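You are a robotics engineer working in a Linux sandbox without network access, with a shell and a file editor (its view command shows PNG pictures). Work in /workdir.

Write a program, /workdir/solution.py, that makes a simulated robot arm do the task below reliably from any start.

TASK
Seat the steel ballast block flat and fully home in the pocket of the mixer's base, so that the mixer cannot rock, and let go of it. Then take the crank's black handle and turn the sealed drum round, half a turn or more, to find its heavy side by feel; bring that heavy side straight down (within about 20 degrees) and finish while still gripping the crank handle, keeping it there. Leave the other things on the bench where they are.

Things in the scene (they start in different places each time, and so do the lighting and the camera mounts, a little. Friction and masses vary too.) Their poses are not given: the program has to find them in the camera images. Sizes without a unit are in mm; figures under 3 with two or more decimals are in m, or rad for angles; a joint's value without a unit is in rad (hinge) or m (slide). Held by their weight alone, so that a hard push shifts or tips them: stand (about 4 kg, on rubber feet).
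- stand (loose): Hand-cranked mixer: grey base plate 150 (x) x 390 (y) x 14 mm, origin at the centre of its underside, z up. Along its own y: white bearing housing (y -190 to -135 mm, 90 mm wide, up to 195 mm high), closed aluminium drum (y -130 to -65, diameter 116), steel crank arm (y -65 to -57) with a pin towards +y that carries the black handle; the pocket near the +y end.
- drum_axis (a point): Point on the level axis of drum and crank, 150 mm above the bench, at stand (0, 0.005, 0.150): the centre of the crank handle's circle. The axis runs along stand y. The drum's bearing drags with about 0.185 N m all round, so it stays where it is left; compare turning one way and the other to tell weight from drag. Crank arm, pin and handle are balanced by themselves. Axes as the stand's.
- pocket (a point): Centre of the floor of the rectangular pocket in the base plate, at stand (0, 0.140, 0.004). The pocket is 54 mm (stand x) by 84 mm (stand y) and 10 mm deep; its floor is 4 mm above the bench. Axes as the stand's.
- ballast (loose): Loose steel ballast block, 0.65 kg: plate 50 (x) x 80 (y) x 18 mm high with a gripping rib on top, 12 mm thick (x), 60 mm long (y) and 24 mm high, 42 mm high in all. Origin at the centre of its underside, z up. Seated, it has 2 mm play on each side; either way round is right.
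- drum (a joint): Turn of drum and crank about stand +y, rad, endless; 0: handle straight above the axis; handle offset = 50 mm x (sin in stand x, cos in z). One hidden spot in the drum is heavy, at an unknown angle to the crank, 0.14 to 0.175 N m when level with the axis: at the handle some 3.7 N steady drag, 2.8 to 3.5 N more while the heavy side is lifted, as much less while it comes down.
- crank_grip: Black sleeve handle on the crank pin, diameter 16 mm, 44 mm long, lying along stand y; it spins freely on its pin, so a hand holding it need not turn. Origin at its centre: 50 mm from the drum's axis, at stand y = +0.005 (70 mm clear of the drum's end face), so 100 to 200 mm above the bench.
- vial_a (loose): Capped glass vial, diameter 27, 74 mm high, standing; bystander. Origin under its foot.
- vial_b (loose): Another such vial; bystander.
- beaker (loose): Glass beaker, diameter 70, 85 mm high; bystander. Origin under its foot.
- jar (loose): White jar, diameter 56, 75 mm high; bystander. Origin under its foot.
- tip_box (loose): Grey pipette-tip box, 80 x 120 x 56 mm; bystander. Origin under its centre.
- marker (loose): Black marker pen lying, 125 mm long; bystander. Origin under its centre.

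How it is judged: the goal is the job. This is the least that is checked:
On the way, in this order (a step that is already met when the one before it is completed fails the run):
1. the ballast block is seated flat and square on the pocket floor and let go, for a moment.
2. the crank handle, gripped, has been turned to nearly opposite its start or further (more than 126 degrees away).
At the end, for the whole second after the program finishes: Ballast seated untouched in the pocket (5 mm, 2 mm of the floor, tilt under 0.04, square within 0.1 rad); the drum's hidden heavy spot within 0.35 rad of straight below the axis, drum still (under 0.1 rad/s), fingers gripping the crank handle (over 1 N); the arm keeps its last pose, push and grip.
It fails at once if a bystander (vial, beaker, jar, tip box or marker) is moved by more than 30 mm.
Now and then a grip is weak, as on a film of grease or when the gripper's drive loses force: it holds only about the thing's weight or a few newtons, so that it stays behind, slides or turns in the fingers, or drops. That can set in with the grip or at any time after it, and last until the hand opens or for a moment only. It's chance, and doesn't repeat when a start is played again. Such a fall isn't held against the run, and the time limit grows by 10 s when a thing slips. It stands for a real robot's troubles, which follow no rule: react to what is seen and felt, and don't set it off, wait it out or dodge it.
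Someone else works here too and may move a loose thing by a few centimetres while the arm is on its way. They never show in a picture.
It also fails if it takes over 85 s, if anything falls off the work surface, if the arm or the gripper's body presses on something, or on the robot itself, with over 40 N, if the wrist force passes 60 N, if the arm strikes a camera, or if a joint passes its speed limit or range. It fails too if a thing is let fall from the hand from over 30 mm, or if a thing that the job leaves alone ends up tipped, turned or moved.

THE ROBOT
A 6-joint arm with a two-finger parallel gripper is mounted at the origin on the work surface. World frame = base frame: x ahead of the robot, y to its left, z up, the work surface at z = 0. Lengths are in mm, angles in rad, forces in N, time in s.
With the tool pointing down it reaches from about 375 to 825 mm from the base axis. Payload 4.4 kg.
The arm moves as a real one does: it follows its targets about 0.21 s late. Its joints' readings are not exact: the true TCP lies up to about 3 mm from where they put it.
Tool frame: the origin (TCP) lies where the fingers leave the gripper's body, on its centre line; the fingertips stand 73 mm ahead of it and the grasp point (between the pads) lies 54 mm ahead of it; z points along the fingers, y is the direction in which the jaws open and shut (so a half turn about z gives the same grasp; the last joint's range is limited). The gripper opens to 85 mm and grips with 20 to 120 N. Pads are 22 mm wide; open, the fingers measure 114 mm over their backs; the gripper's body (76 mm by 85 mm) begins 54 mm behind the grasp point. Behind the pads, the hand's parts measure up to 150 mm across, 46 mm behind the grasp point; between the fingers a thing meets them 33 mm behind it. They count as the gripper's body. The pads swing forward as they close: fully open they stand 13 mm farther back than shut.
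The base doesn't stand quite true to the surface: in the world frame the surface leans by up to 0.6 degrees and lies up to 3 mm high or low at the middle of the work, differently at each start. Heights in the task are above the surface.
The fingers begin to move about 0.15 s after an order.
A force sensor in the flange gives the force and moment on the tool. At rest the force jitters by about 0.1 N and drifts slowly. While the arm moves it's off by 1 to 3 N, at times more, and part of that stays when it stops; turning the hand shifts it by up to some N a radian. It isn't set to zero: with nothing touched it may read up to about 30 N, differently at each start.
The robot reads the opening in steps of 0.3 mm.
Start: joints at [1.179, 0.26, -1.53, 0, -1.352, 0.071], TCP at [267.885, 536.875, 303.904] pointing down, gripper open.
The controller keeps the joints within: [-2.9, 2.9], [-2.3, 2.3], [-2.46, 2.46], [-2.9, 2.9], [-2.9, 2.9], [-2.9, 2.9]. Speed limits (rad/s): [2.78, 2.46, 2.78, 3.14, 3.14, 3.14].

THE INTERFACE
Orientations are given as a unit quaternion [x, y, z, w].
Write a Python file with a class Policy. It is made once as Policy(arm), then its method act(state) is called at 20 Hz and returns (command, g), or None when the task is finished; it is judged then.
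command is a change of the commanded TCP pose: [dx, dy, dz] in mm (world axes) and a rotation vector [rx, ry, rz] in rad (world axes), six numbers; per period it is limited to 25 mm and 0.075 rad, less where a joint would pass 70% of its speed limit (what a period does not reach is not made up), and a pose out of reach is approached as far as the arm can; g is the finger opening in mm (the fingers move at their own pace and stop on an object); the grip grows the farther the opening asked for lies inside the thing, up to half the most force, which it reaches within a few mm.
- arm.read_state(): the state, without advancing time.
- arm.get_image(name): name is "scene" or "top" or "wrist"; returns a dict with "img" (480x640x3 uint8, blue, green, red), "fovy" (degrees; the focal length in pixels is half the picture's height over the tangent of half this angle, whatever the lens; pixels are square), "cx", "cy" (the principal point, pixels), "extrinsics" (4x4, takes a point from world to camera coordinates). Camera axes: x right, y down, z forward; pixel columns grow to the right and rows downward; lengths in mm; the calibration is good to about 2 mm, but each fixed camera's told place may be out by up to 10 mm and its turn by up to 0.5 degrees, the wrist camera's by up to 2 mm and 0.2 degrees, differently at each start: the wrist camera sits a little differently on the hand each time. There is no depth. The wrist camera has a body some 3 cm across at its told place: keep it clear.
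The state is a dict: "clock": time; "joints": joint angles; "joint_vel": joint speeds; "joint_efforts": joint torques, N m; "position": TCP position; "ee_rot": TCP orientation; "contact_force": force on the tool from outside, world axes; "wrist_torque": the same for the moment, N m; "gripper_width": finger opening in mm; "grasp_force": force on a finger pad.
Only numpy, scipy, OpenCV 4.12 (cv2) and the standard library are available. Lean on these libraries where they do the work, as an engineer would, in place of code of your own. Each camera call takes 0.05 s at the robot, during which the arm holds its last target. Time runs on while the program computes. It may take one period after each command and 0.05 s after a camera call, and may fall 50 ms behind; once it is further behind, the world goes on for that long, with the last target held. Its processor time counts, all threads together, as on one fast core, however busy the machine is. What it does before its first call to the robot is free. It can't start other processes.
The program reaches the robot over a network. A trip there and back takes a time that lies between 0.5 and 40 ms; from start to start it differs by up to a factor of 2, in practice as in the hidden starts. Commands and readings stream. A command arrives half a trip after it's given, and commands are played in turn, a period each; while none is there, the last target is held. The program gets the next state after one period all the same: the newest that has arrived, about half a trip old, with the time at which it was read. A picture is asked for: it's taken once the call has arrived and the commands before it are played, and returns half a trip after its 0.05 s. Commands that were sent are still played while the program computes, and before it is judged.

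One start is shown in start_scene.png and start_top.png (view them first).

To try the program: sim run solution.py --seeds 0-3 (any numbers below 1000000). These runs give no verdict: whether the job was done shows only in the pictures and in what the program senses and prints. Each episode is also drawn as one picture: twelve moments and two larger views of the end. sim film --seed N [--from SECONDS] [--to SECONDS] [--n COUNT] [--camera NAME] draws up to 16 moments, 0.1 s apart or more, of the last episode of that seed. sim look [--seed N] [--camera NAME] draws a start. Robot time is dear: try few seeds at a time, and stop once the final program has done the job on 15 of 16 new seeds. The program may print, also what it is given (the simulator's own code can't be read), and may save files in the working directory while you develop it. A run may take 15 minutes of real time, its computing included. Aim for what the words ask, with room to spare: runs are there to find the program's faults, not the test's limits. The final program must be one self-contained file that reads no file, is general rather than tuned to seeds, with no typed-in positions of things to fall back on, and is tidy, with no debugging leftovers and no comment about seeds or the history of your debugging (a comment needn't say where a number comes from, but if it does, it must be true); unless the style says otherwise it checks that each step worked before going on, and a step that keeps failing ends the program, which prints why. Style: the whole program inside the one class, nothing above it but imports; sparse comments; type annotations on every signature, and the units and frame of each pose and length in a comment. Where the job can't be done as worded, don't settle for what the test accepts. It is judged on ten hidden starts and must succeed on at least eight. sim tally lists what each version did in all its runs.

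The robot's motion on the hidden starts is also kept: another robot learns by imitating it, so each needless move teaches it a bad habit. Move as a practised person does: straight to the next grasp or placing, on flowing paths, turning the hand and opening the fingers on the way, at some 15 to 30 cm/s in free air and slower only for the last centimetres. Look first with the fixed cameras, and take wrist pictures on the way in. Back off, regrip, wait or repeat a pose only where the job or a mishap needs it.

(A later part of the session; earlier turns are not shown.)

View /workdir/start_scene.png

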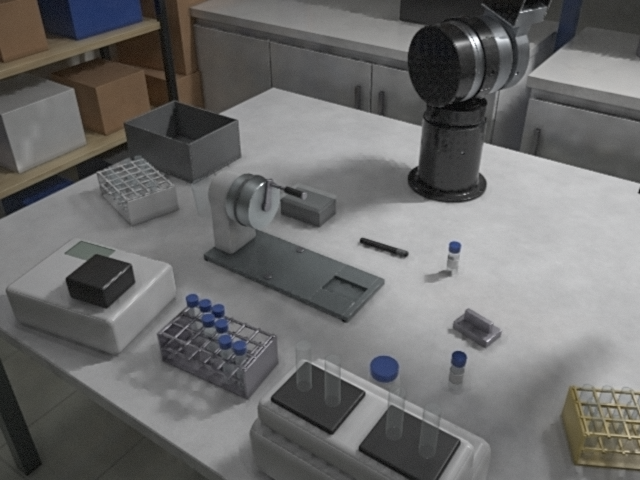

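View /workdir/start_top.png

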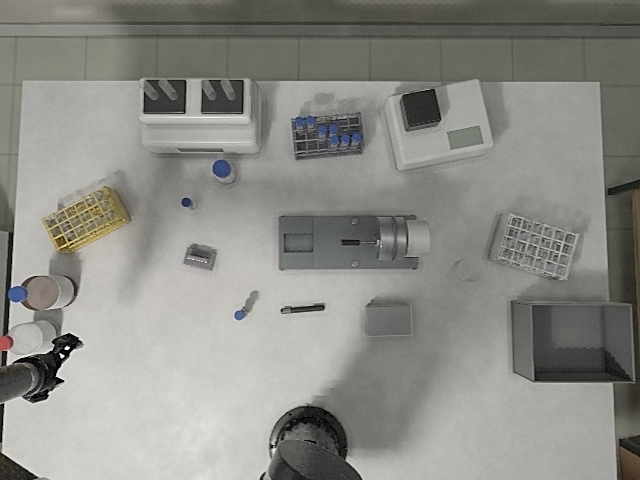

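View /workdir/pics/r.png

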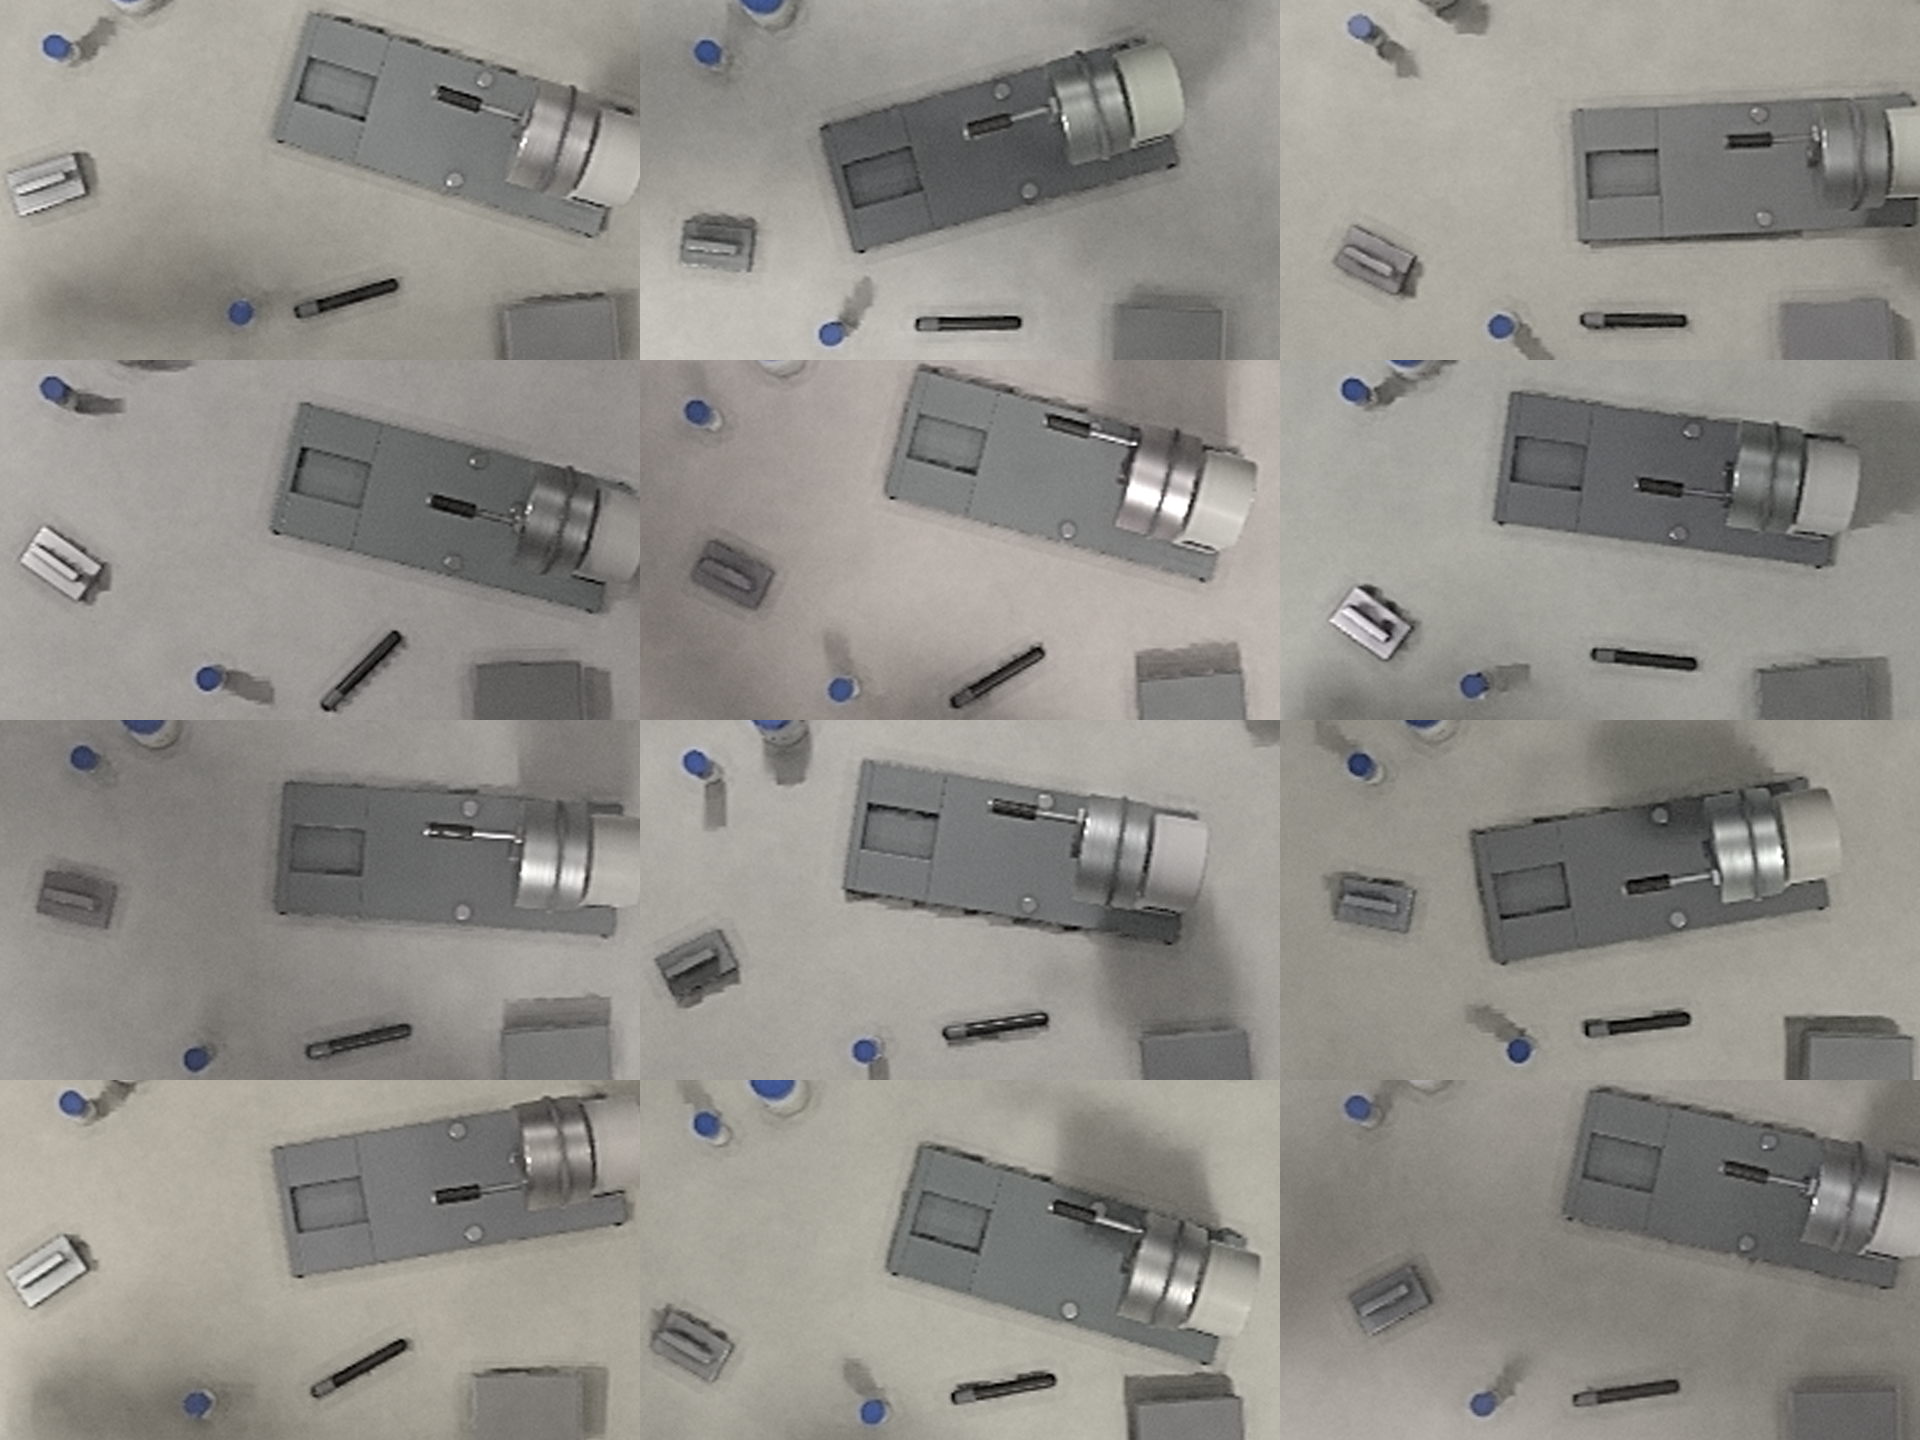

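```bash
cd /workdir; cat > dev/vis.py <<'E'
import cv2, numpy as np
from types import SimpleNamespace as NS
class Vis:
    @staticmethod
    def view(shot):
        f=240/np.tan(np.radians(shot['fovy'])/2)
        K=np.array([[f,0,shot['cx']],[0,f,shot['cy']],[0,0,1]])
        E=np.asarray(shot['extrinsics'])
        g=cv2.cvtColor(shot['img'],cv2.COLOR_BGR2GRAY).astype(np.float32)
        return NS(img=shot['img'],log=cv2.GaussianBlur(np.log(g+20),(0,0),0.7),P=K@E[:3],eye=-E[:3,:3].T@E[:3,3],f=f)
    @staticmethod
    def rz(a):
        c,s=np.cos(a),np.sin(a); return np.array([[c,-s,0],[s,c,0],[0,0,1.]])
    def plan(self,v,centre,yaw,n,step):
        A=np.zeros((4,3)); A[:3,:2]=self.rz(yaw)[:,:2]*step
        A[:3,2]=centre-A[:3,:2]@[n,n]; A[3,2]=1
        return cv2.warpPerspective(v.log,v.P@A,(2*n+1,2*n+1),flags=cv2.INTER_LINEAR|cv2.WARP_INVERSE_MAP,borderMode=cv2.BORDER_REPLICATE),A
    def rects(self,v,centre,radius,size,yaws,step,count,ring=0):
        hx,hy=[int(round(s/2/step)) for s in size]; r=int(radius/step); m=int(ring/step); n=r+max(hx,hy)+m+2
        out=[]
        for yaw in yaws:
            im,A=self.plan(v,centre,yaw,n,step)
            gx=cv2.Sobel(im,cv2.CV_32F,1,0,scale=1/8);gy=cv2.Sobel(im,cv2.CV_32F,0,1,scale=1/8)
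            ex=cv2.blur(np.clip((np.abs(gx)-np.abs(gy))/.06,0,1),(1,2*hy-1)); ey=cv2.blur(np.clip((np.abs(gy)-np.abs(gx))/.06,0,1),(2*hx-1,1))
            at=lambda a,dx,dy:a[n-r+dy:n+r+dy+1,n-r+dx:n+r+dx+1]
            s=np.sqrt(np.sqrt(np.abs(at(ex,hx,0)*at(ex,-hx,0)*at(ey,0,hy)*at(ey,0,-hy))))
            if m:
                busy=np.minimum((np.abs(gx)+np.abs(gy))/.06,1); k=m//2
                a,b=(2*(hx+m)+1,2*(hy+m)+1),(2*(hx+k)+1,2*(hy+k)+1)
                s=s-at(cv2.boxFilter(busy,-1,a,normalize=False)-cv2.boxFilter(busy,-1,b,normalize=False),0,0)/(a[0]*a[1]-b[0]*b[1])
            for _ in range(2):
                _,best,_,(i,j)=cv2.minMaxLoc(s); cv2.circle(s,(i,j),hx,-1,-1)
                out.append((best,np.r_[(A@[i+n-r,j+n-r,1])[:3],yaw]))
        out.sort(key=lambda o:-o[0]); keep=[]
        for s,p in out:
            if all(np.linalg.norm(p[:2]-q[:2])>20 for _,q in keep): keep.append((s,p))
            if len(keep)==count:break
        return keep
E
cat > dev/t1.py <<'E'
import pickle,time,sys; sys.path.insert(0,'dev')
from vis import *
cv2.setNumThreads(1);np.set_printoptions(precision=2,suppress=True,linewidth=200)
V=Vis()
for k in range(12):
    v=V.view(pickle.load(open(f'data/g{k}.pkl','rb'))['top'])
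    t=time.time();a=V.rects(v,np.array([550,0,14.]),300,(150,390),np.radians(np.arange(-90,90,3)),4,2);t1=time.time()
    b=V.rects(v,np.array([550,0,18.]),450,(50,80),np.radians(np.arange(-90,90,9)),2.8,3,ring=40)
    print(k,round(t1-t,2),round(time.time()-t1,2),*[f'{s:.2f} {p}' for s,p in a+b])
E
python3 dev/t1.py
```

```text
0 0.05 0.04 0.55 [593.75 -98.33  14.    -0.31] 0.45 [ 592.58 -123.46   14.     -0.37] 0.66 [633.01  28.97  18.    -0.31] 0.59 [530.65 367.61  18.     0.31] 0.33 [754.91 262.98  18.    -0.63]
1 0.04 0.05 0.70 [573.18   6.21  14.     0.26] 0.48 [542.12 122.12  14.     0.26] 0.59 [460.78 331.64  18.    -0.16] 0.52 [532.43 135.61  18.     0.31] 0.20 [743.63 269.01  18.    -0.47]
2 0.04 0.05 0.64 [ 544.09 -116.47   14.      0.05] 0.44 [ 874.7  -219.26   14.      0.1 ] 0.67 [439.68 313.9   18.    -0.47] 0.66 [538.8  22.4  18.    0. ] 0.32 [734.13 211.85  18.    -0.79]
3 0.04 0.05 0.64 [569.72 -96.39  14.    -0.26] 0.46 [ 564.85 -122.59   14.     -0.31] 0.83 [506.6  349.94  18.    -0.63] 0.63 [600.19  36.69  18.    -0.31] 0.25 [ 578.18 -212.3    18.      1.26]
4 0.04 0.05 0.59 [607.12 -65.    14.    -0.26] 0.46 [638.18  50.91  14.    -0.26] 0.49 [644.26  63.58  18.    -0.31] 0.45 [782.4  268.8   18.    -1.57] 0.45 [493.53 314.74  18.    -0.47]
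5 0.04 0.05 0.63 [603.18 -29.72  14.    -0.1 ] 0.50 [724.62 -22.38  14.     1.47] 0.80 [437.65 316.97  18.    -0.63] 0.60 [623.71 107.39  18.    -0.16] 0.31 [568.83 118.92  18.    -0.16]
6 0.04 0.04 0.59 [580.93 -97.75  14.    -0.05] 0.39 [742.  20.  14.   0.] 0.45 [592.   47.6  18.    0. ] 0.41 [534.2  331.93  18.    -0.31] 0.40 [ 572.02 -218.94   18.     -0.16]
7 0.04 0.04 0.65 [591.58 -18.74  14.    -0.16] 0.43 [834.    48.    14.    -1.57] 0.66 [444.67 348.57  18.     0.47] 0.65 [608.43 118.32  18.    -0.16] 0.32 [ 615.75 -103.96   18.      1.41]
8 0.04 0.04 0.67 [571.01  -4.77  14.     0.16] 0.46 [558.49  74.24  14.     0.16] 0.72 [545.57 135.37  18.     0.16] 0.58 [526.72 318.36  18.    -0.16] 0.25 [522.    -2.8   18.    -1.57]
9 0.04 0.04 0.65 [622.21 -97.91  14.     0.16] 0.45 [ 755.75 -173.96   14.     -1.41] 0.72 [517.44 363.98  18.     0.63] 0.65 [594.96  38.31  18.     0.16] 0.34 [769.77 275.21  18.    -0.79]
10 0.04 0.05 0.66 [540.13 -67.75  14.    -0.26] 0.35 [836.11 -19.92  14.     1.36] 0.63 [580.49  66.64  18.    -0.31] 0.62 [435.07 366.52  18.    -0.47] 0.29 [762.54 268.96  18.    -1.41]
11 0.04 0.04 0.60 [ 612.2  -111.37   14.     -0.21] 0.42 [ 832.81 -183.05   14.      1.52] 0.45 [648.27  29.79  18.    -0.16] 0.42 [490.15 296.33  18.     0.47] 0.29 [ 595.15 -232.53   18.     -0.31]
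```

```bash
cd /workdir; (cat dev/vis.py; cat <<'E'
import pickle,os
from scipy.spatial.transform import Rotation as Rot
class Policy(Vis):
    def __init__(self,arm):
        self.arm=arm;self.job=self.run();self.log=[];self.shots=[];self.g=85;self.tag=''
    def act(self,s):
        self.s=s
        if not self.log:
            self.p=s['position'].copy();self.R=Rot.from_quat(s['ee_rot']);m=self.R.as_matrix();self.yaw=np.arctan2(m[1,1],m[0,1])
        r=next(self.job,None)
        self.log.append(dict(s,cmd=self.p.copy(),tag=self.tag))
        if r is None:
            k=len([f for f in os.listdir('/workdir/data') if f.startswith('e')])
            pickle.dump((self.log,self.shots),open(f'/workdir/data/e{k}.pkl','wb'))
        return r
    def step(self,p,yaw):
        R=Rot.from_matrix(self.rz(yaw)@np.array([[0,1,0],[1,0,0],[0,0,-1.]]))
        c=np.r_[p-self.p,(R*self.R.inv()).as_rotvec()];self.p=np.array(p,float);self.R=R;self.yaw=yaw
        return c,self.g
    def go(self,p,yaw,v=200,wait=0):
        p0,y0=self.p.copy(),self.yaw;n=int(max(np.linalg.norm(p-p0)/v,abs(yaw-y0)/.7,.3)*20*1.3)
        for i in range(1,n+1):
            u=.5-.5*np.cos(np.pi*i/n);yield self.step(p0+(p-p0)*u,y0+(yaw-y0)*u)
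        for i in range(wait): yield self.step(self.p,self.yaw)
    def shot(self,n='wrist'):
        im=self.arm.get_image(n);self.shots.append((n,self.tag,im,self.arm.read_state()));return im
    def run(self):
        v=self.view(self.shot('top'));self.shot('scene')
        S=self.rects(v,np.array([550,0,14.]),300,(150,390),np.radians(np.arange(-90,90,3)),4,2)[0][1]
        B=[p for s,p in self.rects(v,np.array([550,0,18.]),450,(50,80),np.radians(np.arange(-90,90,9)),2.8,3,ring=40) if 280<p[1] and p[0]<600][0]
        self.tag='ballast'
        yield from self.go(np.r_[B[:2]+[-40,40],230],B[3]);self.shot()
        yield from self.go(np.r_[B[:2],180],B[3]);self.shot()
        yield from self.go(np.r_[B[:2],140],B[3],wait=8);self.shot()
        w=lambda x,y,z:np.r_[S[:2],0]+self.rz(S[3])@[x,y,z]
        self.tag='pocket'
        yield from self.go(w(0,220,170),S[3]);self.shot()
        yield from self.go(w(0,140,140),S[3],wait=8);self.shot()
        self.tag='handle'
        yield from self.go(w(0,100,280),S[3]);self.shot()
        yield from self.go(w(0,50,310),S[3]);self.shot()
        yield from self.go(w(0,5,310),S[3],wait=8);self.shot()
        self.tag='circ'
        yield from self.go(w(0,90,304),S[3],wait=30)
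        a=0
        for om,T in ((1.5,2*np.pi),(-1.5,2*np.pi),(0,0),(.7,2*np.pi),(-.7,2*np.pi),(0,0)):
            n=int(T/abs(om)*20) if om else 20
            for i in range(n):
                a+=om*.05*min(1,(i+1)/5,(n-i)/5);yield self.step(w(50*np.sin(a),90,254+50*np.cos(a)),S[3])
E
) > dev/explore.py; sim run dev/explore.py --seeds 3-4; python3 -c "import matplotlib"; 
cat > dev/m3.py <<'E'
import pickle,cv2,numpy as np
for k in (0,1):
    L,S=pickle.load(open(f'data/e{k}.pkl','rb'))
    I=[s[2]['img'] for s in S[2:]];I+=[I[0]*0]
    cv2.imwrite(f'pics/e{k}.png',np.vstack([np.hstack(I[r*3:r*3+3]) for r in range(3)]))
E
python3 dev/m3.py
```

View /workdir/pics/e0.png

View /workdir/pics/e1.png

```text
seed 3: ran (39.74 s, 0.1 s of it while the program computed)
  peaks (forces smoothed over 0.04 s; joint_speed as a share of its limit): {'wrist_N': 1.24, 'joint_speed': 0.31}; upsets: ['ballast was moved 25 mm at 1.1 s']
seed 4: ran (39.98 s, 0.1 s of it while the program computed)
  peaks (forces smoothed over 0.04 s; joint_speed as a share of its limit): {'wrist_N': 1.19, 'joint_speed': 0.18}
seed 3 drawn, picture: /workdir/pics/film_14_3.png
seed 4 drawn, picture: /workdir/pics/film_14_4.png
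2 run
Traceback (most recent call last):
  File "<string>", line 1, in <module>
    import matplotlib
ModuleNotFoundError: No module named 'matplotlib'
```

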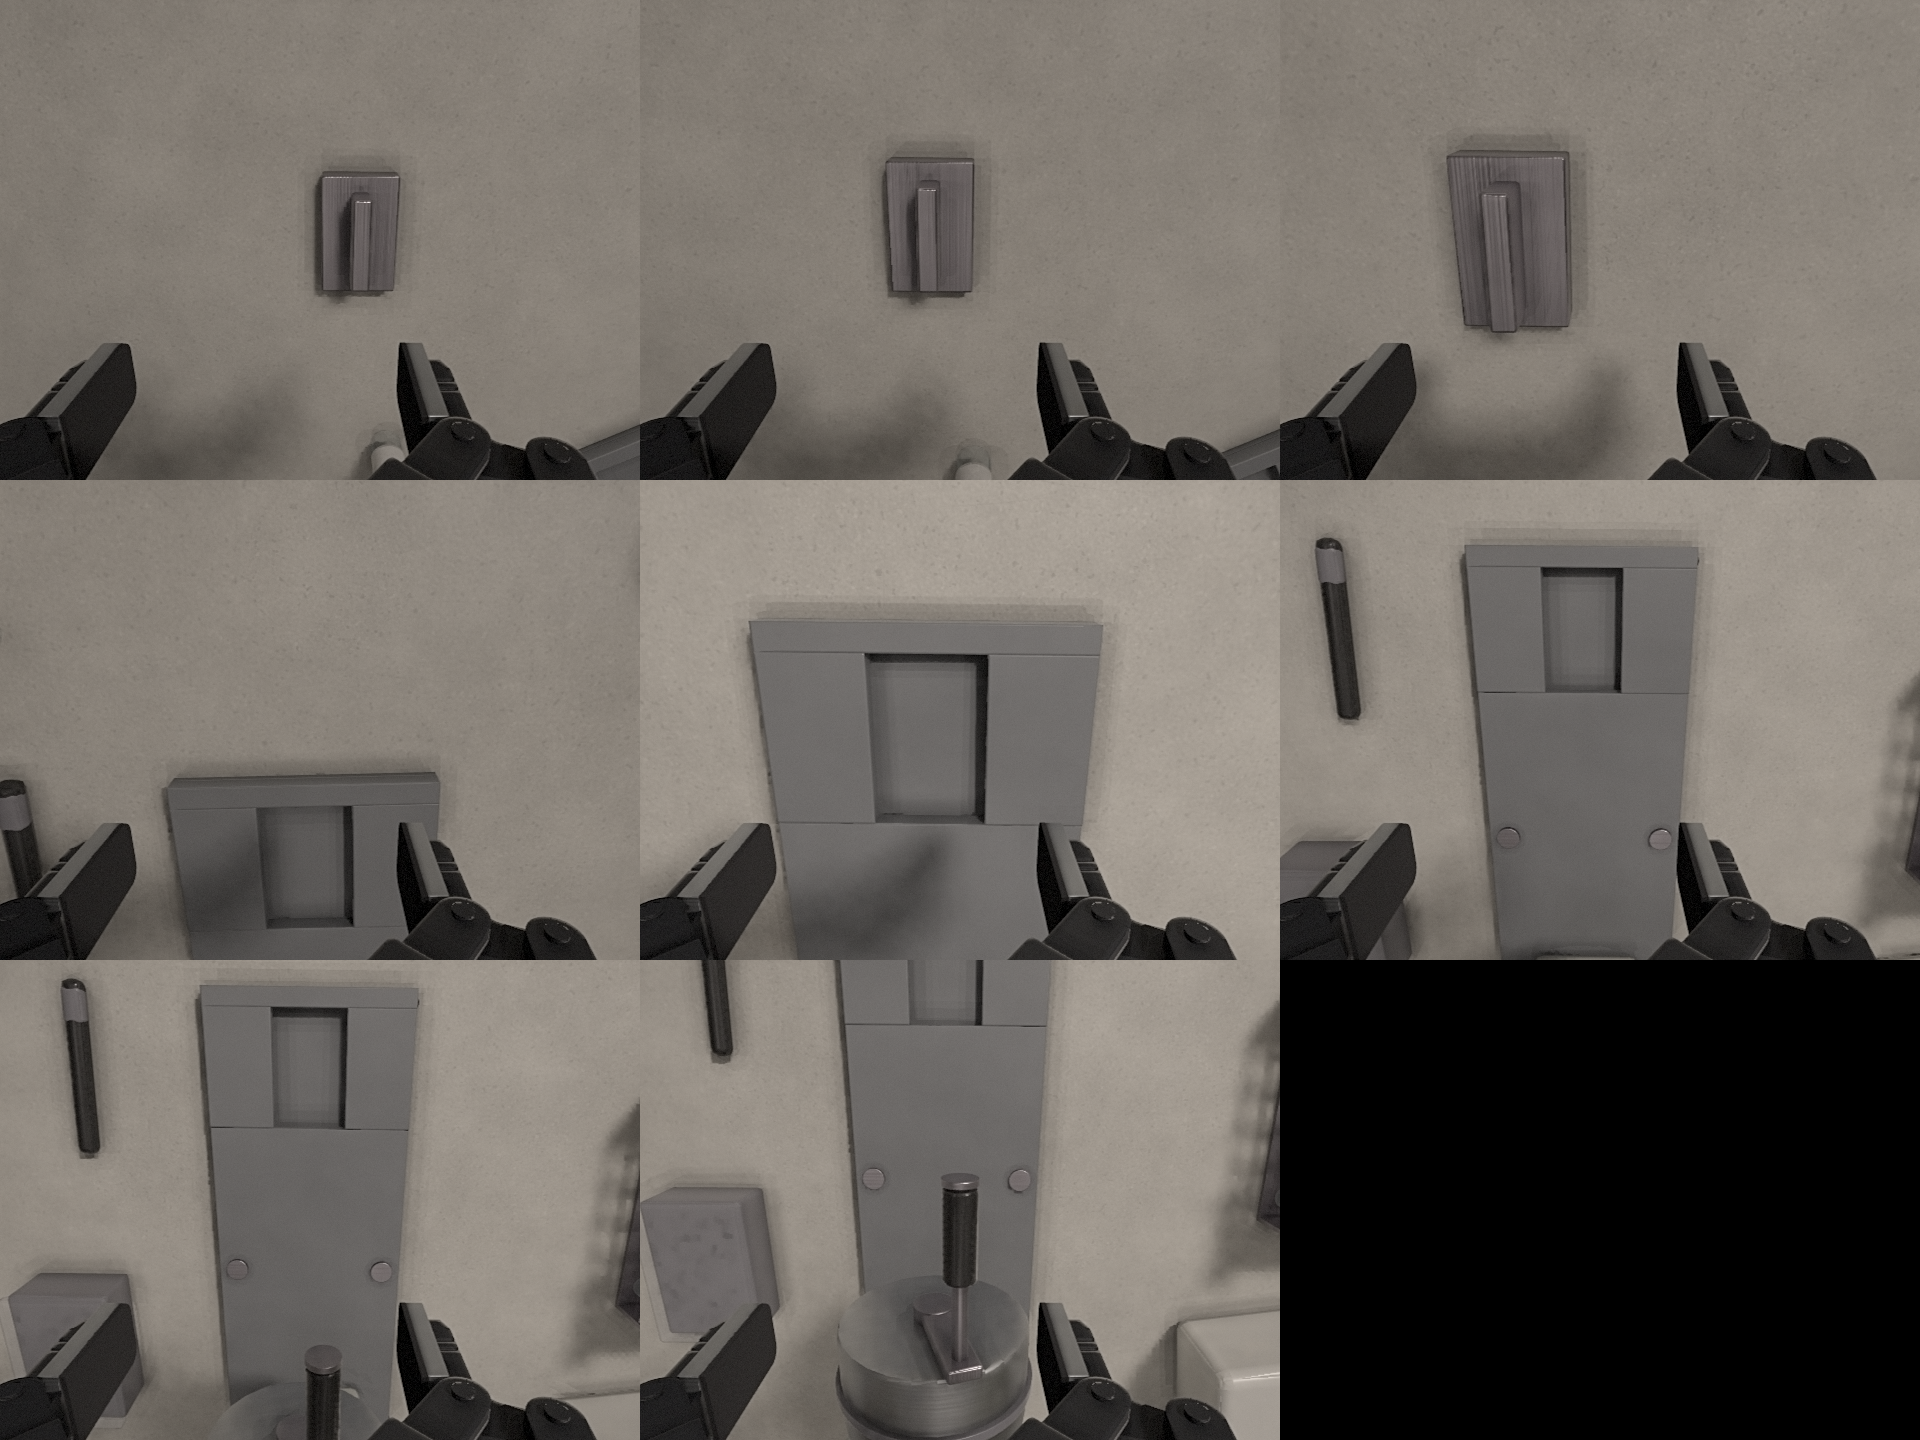

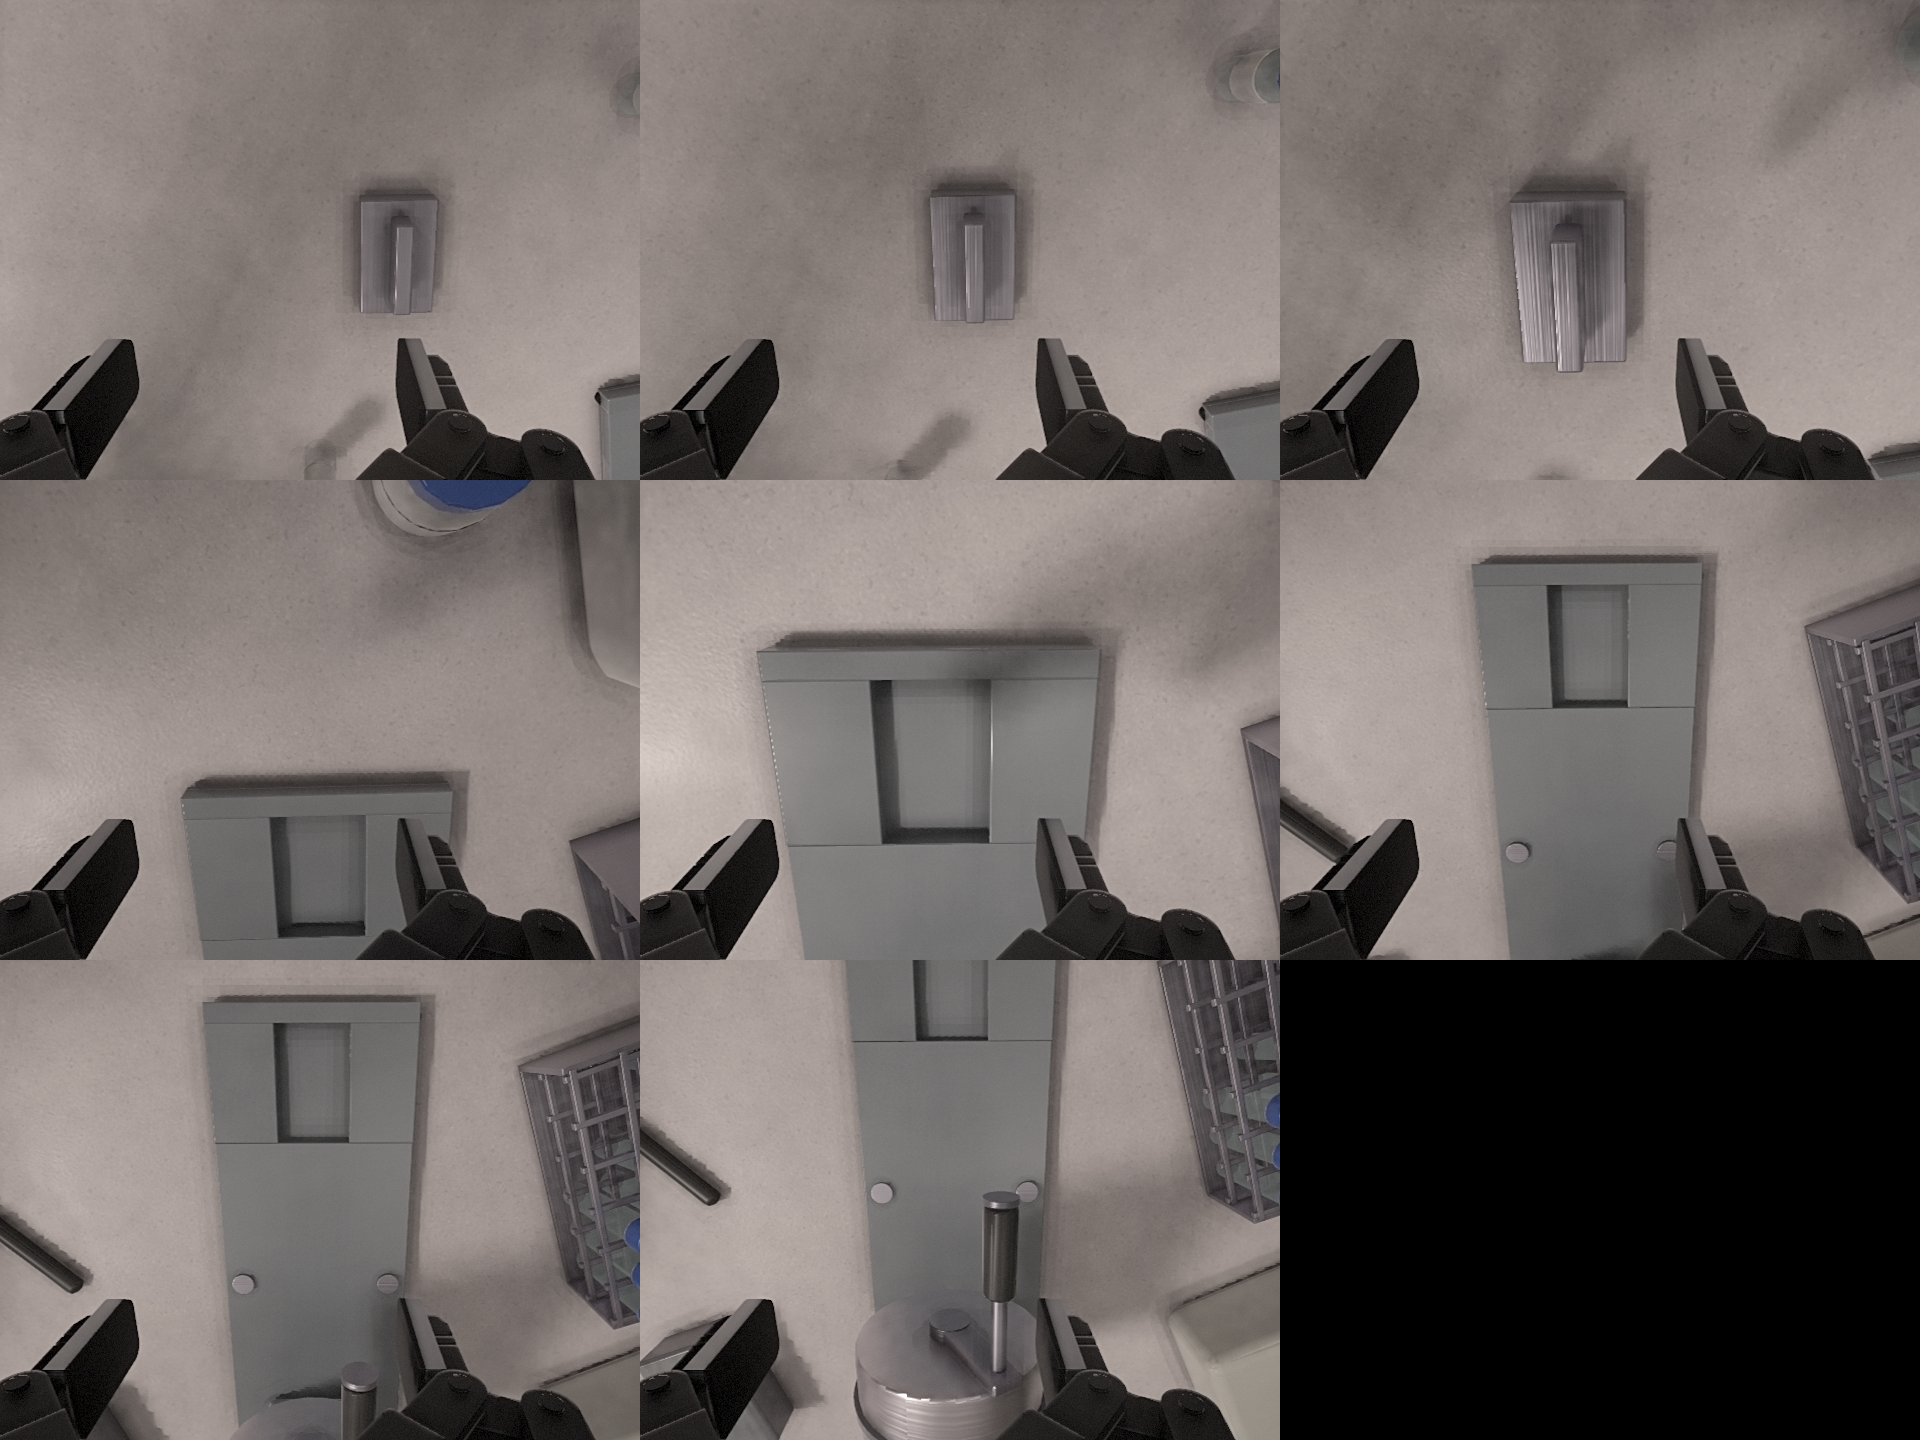

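```bash
cd /workdir; cat > dev/pl.py <<'E'
import cv2,numpy as np
C=[(0,0,220),(0,150,0),(220,0,0),(0,0,0),(200,0,200),(0,170,220)]
def panel(t,Y,title,W=1500,H=210):
    Y=np.asarray(Y,float).reshape(len(t),-1);im=np.full((H,W,3),255,np.uint8);lo,hi=np.nanmin(Y),np.nanmax(Y);hi+=1e-6
    fx=lambda x:50+(x-t.min())/(np.ptp(t))*(W-60);fy=lambda y:H-15-(y-lo)/(hi-lo)*(H-25)
    def ticks(a,b,n):
        s=10**np.floor(np.log10((b-a)/n));s*=[m for m in(1,2,5,10) if (b-a)/(s*m)<=n][0];return np.arange(np.ceil(a/s)*s,b,s)
    for y in ticks(lo,hi,8): cv2.line(im,(50,int(fy(y))),(W,int(fy(y))),(220,)*3);cv2.putText(im,f'{round(y,4):g}',(2,int(fy(y))+4),0,.4,(0,0,0))
    for x in ticks(t.min(),t.max(),30): cv2.line(im,(int(fx(x)),0),(int(fx(x)),H-15),(220,)*3);cv2.putText(im,f'{round(x,3):g}',(int(fx(x))-8,H-3),0,.4,(0,0,0))
    for i in range(Y.shape[1]): cv2.polylines(im,[np.int32(np.c_[fx(t),fy(np.nan_to_num(Y[:,i],nan=lo))]*8)],False,C[i],1,cv2.LINE_AA,3)
    cv2.putText(im,title,(60,14),0,.5,(0,0,0));return im
E
cat > dev/p1.py <<'E'
import pickle,sys;sys.path.insert(0,'dev')
from pl import *
P=[]
for k in (0,1):
    L,S=pickle.load(open(f'data/e{k}.pkl','rb'));A=lambda n:np.array([l[n] for l in L]);t=A('clock')
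    P+=[panel(t,A('position')-A('position')[-1],'pos'),panel(t,A('contact_force')-A('contact_force')[0],'F'),panel(t,A('wrist_torque')-A('wrist_torque')[0],'T')]
    if k==0:
        print(np.round(np.c_[t,A('cmd'),A('position')][20:100],2))
    print((A('position')-A('cmd'))[-1])
cv2.imwrite('pics/p.png',np.vstack(P))
E
python3 dev/p1.py
```

View /workdir/pics/p.png

```text
[[  1.26 372.49 391.57 245.11 335.37 444.22 268.41]
 [  1.31 377.86 384.13 242.13 342.04 434.82 264.6 ]
 [  1.36 382.74 377.37 239.42 348.63 425.49 260.88]
 [  1.41 387.09 371.35 237.   355.07 416.38 257.25]
 [  1.46 390.85 366.14 234.91 361.29 407.58 253.76]
 [  1.51 393.98 361.8  233.17 367.22 399.17 250.41]
 [  1.56 396.45 358.37 231.79 372.81 391.25 247.25]
 [  1.61 398.24 355.89 230.8  377.94 383.92 244.27]
 [  1.66 399.32 354.4  230.2  382.58 377.22 241.5 ]
 [  1.71 399.68 353.9  230.   386.74 371.47 239.05]
 [  1.76 400.89 352.69 228.49 390.34 366.68 237.11]
 [  1.9  404.36 349.22 224.15 397.06 358.13 233.96]
 [  1.95 409.68 343.9  217.5  398.23 356.75 233.49]
 [  2.   416.21 337.37 209.34 399.03 355.99 233.19]
 [  2.05 423.15 330.42 200.66 400.   355.4  232.88]
 [  2.1  429.68 323.9  192.5  401.74 354.45 232.  ]
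 [  2.15 435.   318.58 185.85 404.62 352.42 229.71]
 [  2.2  438.48 315.1  181.51 408.73 348.86 225.5 ]
 [  2.25 439.68 313.9  180.   413.83 343.79 219.28]
 [  2.3  439.68 313.9  178.02 419.34 337.47 211.3 ]
 [  2.44 439.68 313.9  172.47 432.13 319.77 187.37]
 [  2.49 439.68 313.9  164.45 434.5  315.92 181.54]
 [  2.54 439.68 313.9  155.55 436.13 313.87 178.02]
 [  2.59 439.68 313.9  147.53 437.47 313.45 176.41]
 [  2.64 439.68 313.9  141.98 438.81 314.08 175.62]
 [  2.69 439.68 313.9  140.   440.07 315.18 174.32]
 [  2.74 439.68 313.9  140.   441.09 316.01 171.51]
 [  2.79 439.68 313.9  140.   441.41 316.33 166.63]
 [  2.84 439.68 313.9  140.   441.01 315.98 160.15]
 [  2.89 439.68 313.9  140.   440.01 315.12 153.11]
 [  2.94 439.68 313.9  140.   438.79 314.1  146.68]
 [  2.99 439.68 313.9  140.   437.92 313.37 141.8 ]
 [  3.04 439.68 313.9  140.   437.59 313.05 138.89]
 [  3.09 439.68 313.9  140.   437.68 313.15 137.69]
 [  3.14 439.94 313.32 140.08 438.09 313.27 137.67]
 [  3.28 440.7  311.59 140.33 438.74 313.16 137.7 ]
 [  3.33 441.96 308.74 140.73 438.94 313.19 138.  ]
 [  3.38 443.7  304.79 141.3  439.13 313.29 138.44]
 [  3.43 445.9  299.78 142.01 439.44 313.28 139.08]
 [  3.48 448.55 293.78 142.86 440.03 312.98 139.84]
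 [  3.53 451.61 286.84 143.85 441.01 312.12 140.67]
 [  3.58 455.05 279.04 144.96 442.43 310.41 141.55]
 [  3.63 458.83 270.48 146.18 444.05 307.51 142.18]
 [  3.68 462.9  261.23 147.5  445.99 303.45 142.72]
 [  3.73 467.24 251.41 148.9  448.31 298.43 143.26]
 [  3.78 471.78 241.11 150.36 451.09 292.51 143.93]
 [  3.83 476.47 230.46 151.88 454.46 285.93 144.92]
 [  3.88 481.27 219.57 153.43 458.26 278.52 146.03]
 [  3.93 486.13 208.56 155.   462.52 270.43 147.34]
 [  3.98 490.98 197.55 156.57 466.75 261.48 148.76]
 [  4.03 495.78 186.66 158.12 470.98 251.73 150.26]
 [  4.08 500.48 176.01 159.64 475.52 241.63 151.83]
 [  4.13 505.02 165.72 161.1  480.21 231.18 153.42]
 [  4.18 509.35 155.9  162.5  484.9  220.43 154.97]
 [  4.23 513.43 146.65 163.82 489.28 209.42 156.22]
 [  4.28 517.21 138.08 165.04 493.28 198.18 157.13]
 [  4.33 520.64 130.28 166.15 496.81 186.93 157.62]
 [  4.38 523.7  123.35 167.14 499.92 175.8  157.81]
 [  4.43 526.35 117.34 167.99 503.01 165.21 158.21]
 [  4.48 528.56 112.34 168.7  506.68 155.42 159.39]
 [  4.53 530.3  108.38 169.27 510.7  146.43 161.15]
 [  4.58 531.56 105.53 169.67 514.81 138.26 163.27]
 [  4.63 532.32 103.81 169.92 518.71 130.82 165.48]
 [  4.68 532.57 103.23 170.   522.17 124.2  167.52]
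 [  4.73 532.66 101.61 169.39 525.04 118.39 169.08]
 [  4.88 532.91  96.89 167.62 529.89 106.79 170.87]
 [  4.93 533.3   89.44 164.82 530.45 104.99 170.99]
 [  4.98 533.8   79.88 161.23 531.08 104.05 170.98]
 [  5.03 534.37  68.97 157.13 531.77 103.31 170.76]
 [  5.08 534.96  57.6  152.87 532.3  101.69 170.14]
 [  5.13 535.54  46.69 148.77 532.56  98.4  169.03]
 [  5.18 536.04  37.13 145.18 533.17  93.12 167.91]
 [  5.23 536.43  29.68 142.38 535.15  86.26 166.56]
 [  5.28 536.68  24.96 140.61 537.68  77.68 164.54]
 [  5.33 536.76  23.34 140.   539.01  67.79 161.59]
 [  5.38 536.76  23.34 140.   539.4   57.59 157.82]
 [  5.43 536.76  23.34 140.   539.35  47.95 153.95]
 [  5.48 536.76  23.34 140.   539.13  39.67 150.25]
 [  5.53 536.76  23.34 140.   538.74  33.27 147.  ]
 [  5.58 536.76  23.34 140.   538.05  29.01 144.34]]
[0.06678143 0.00244155 0.71738587]
[0.1012504  0.26194913 0.6153064 ]
```

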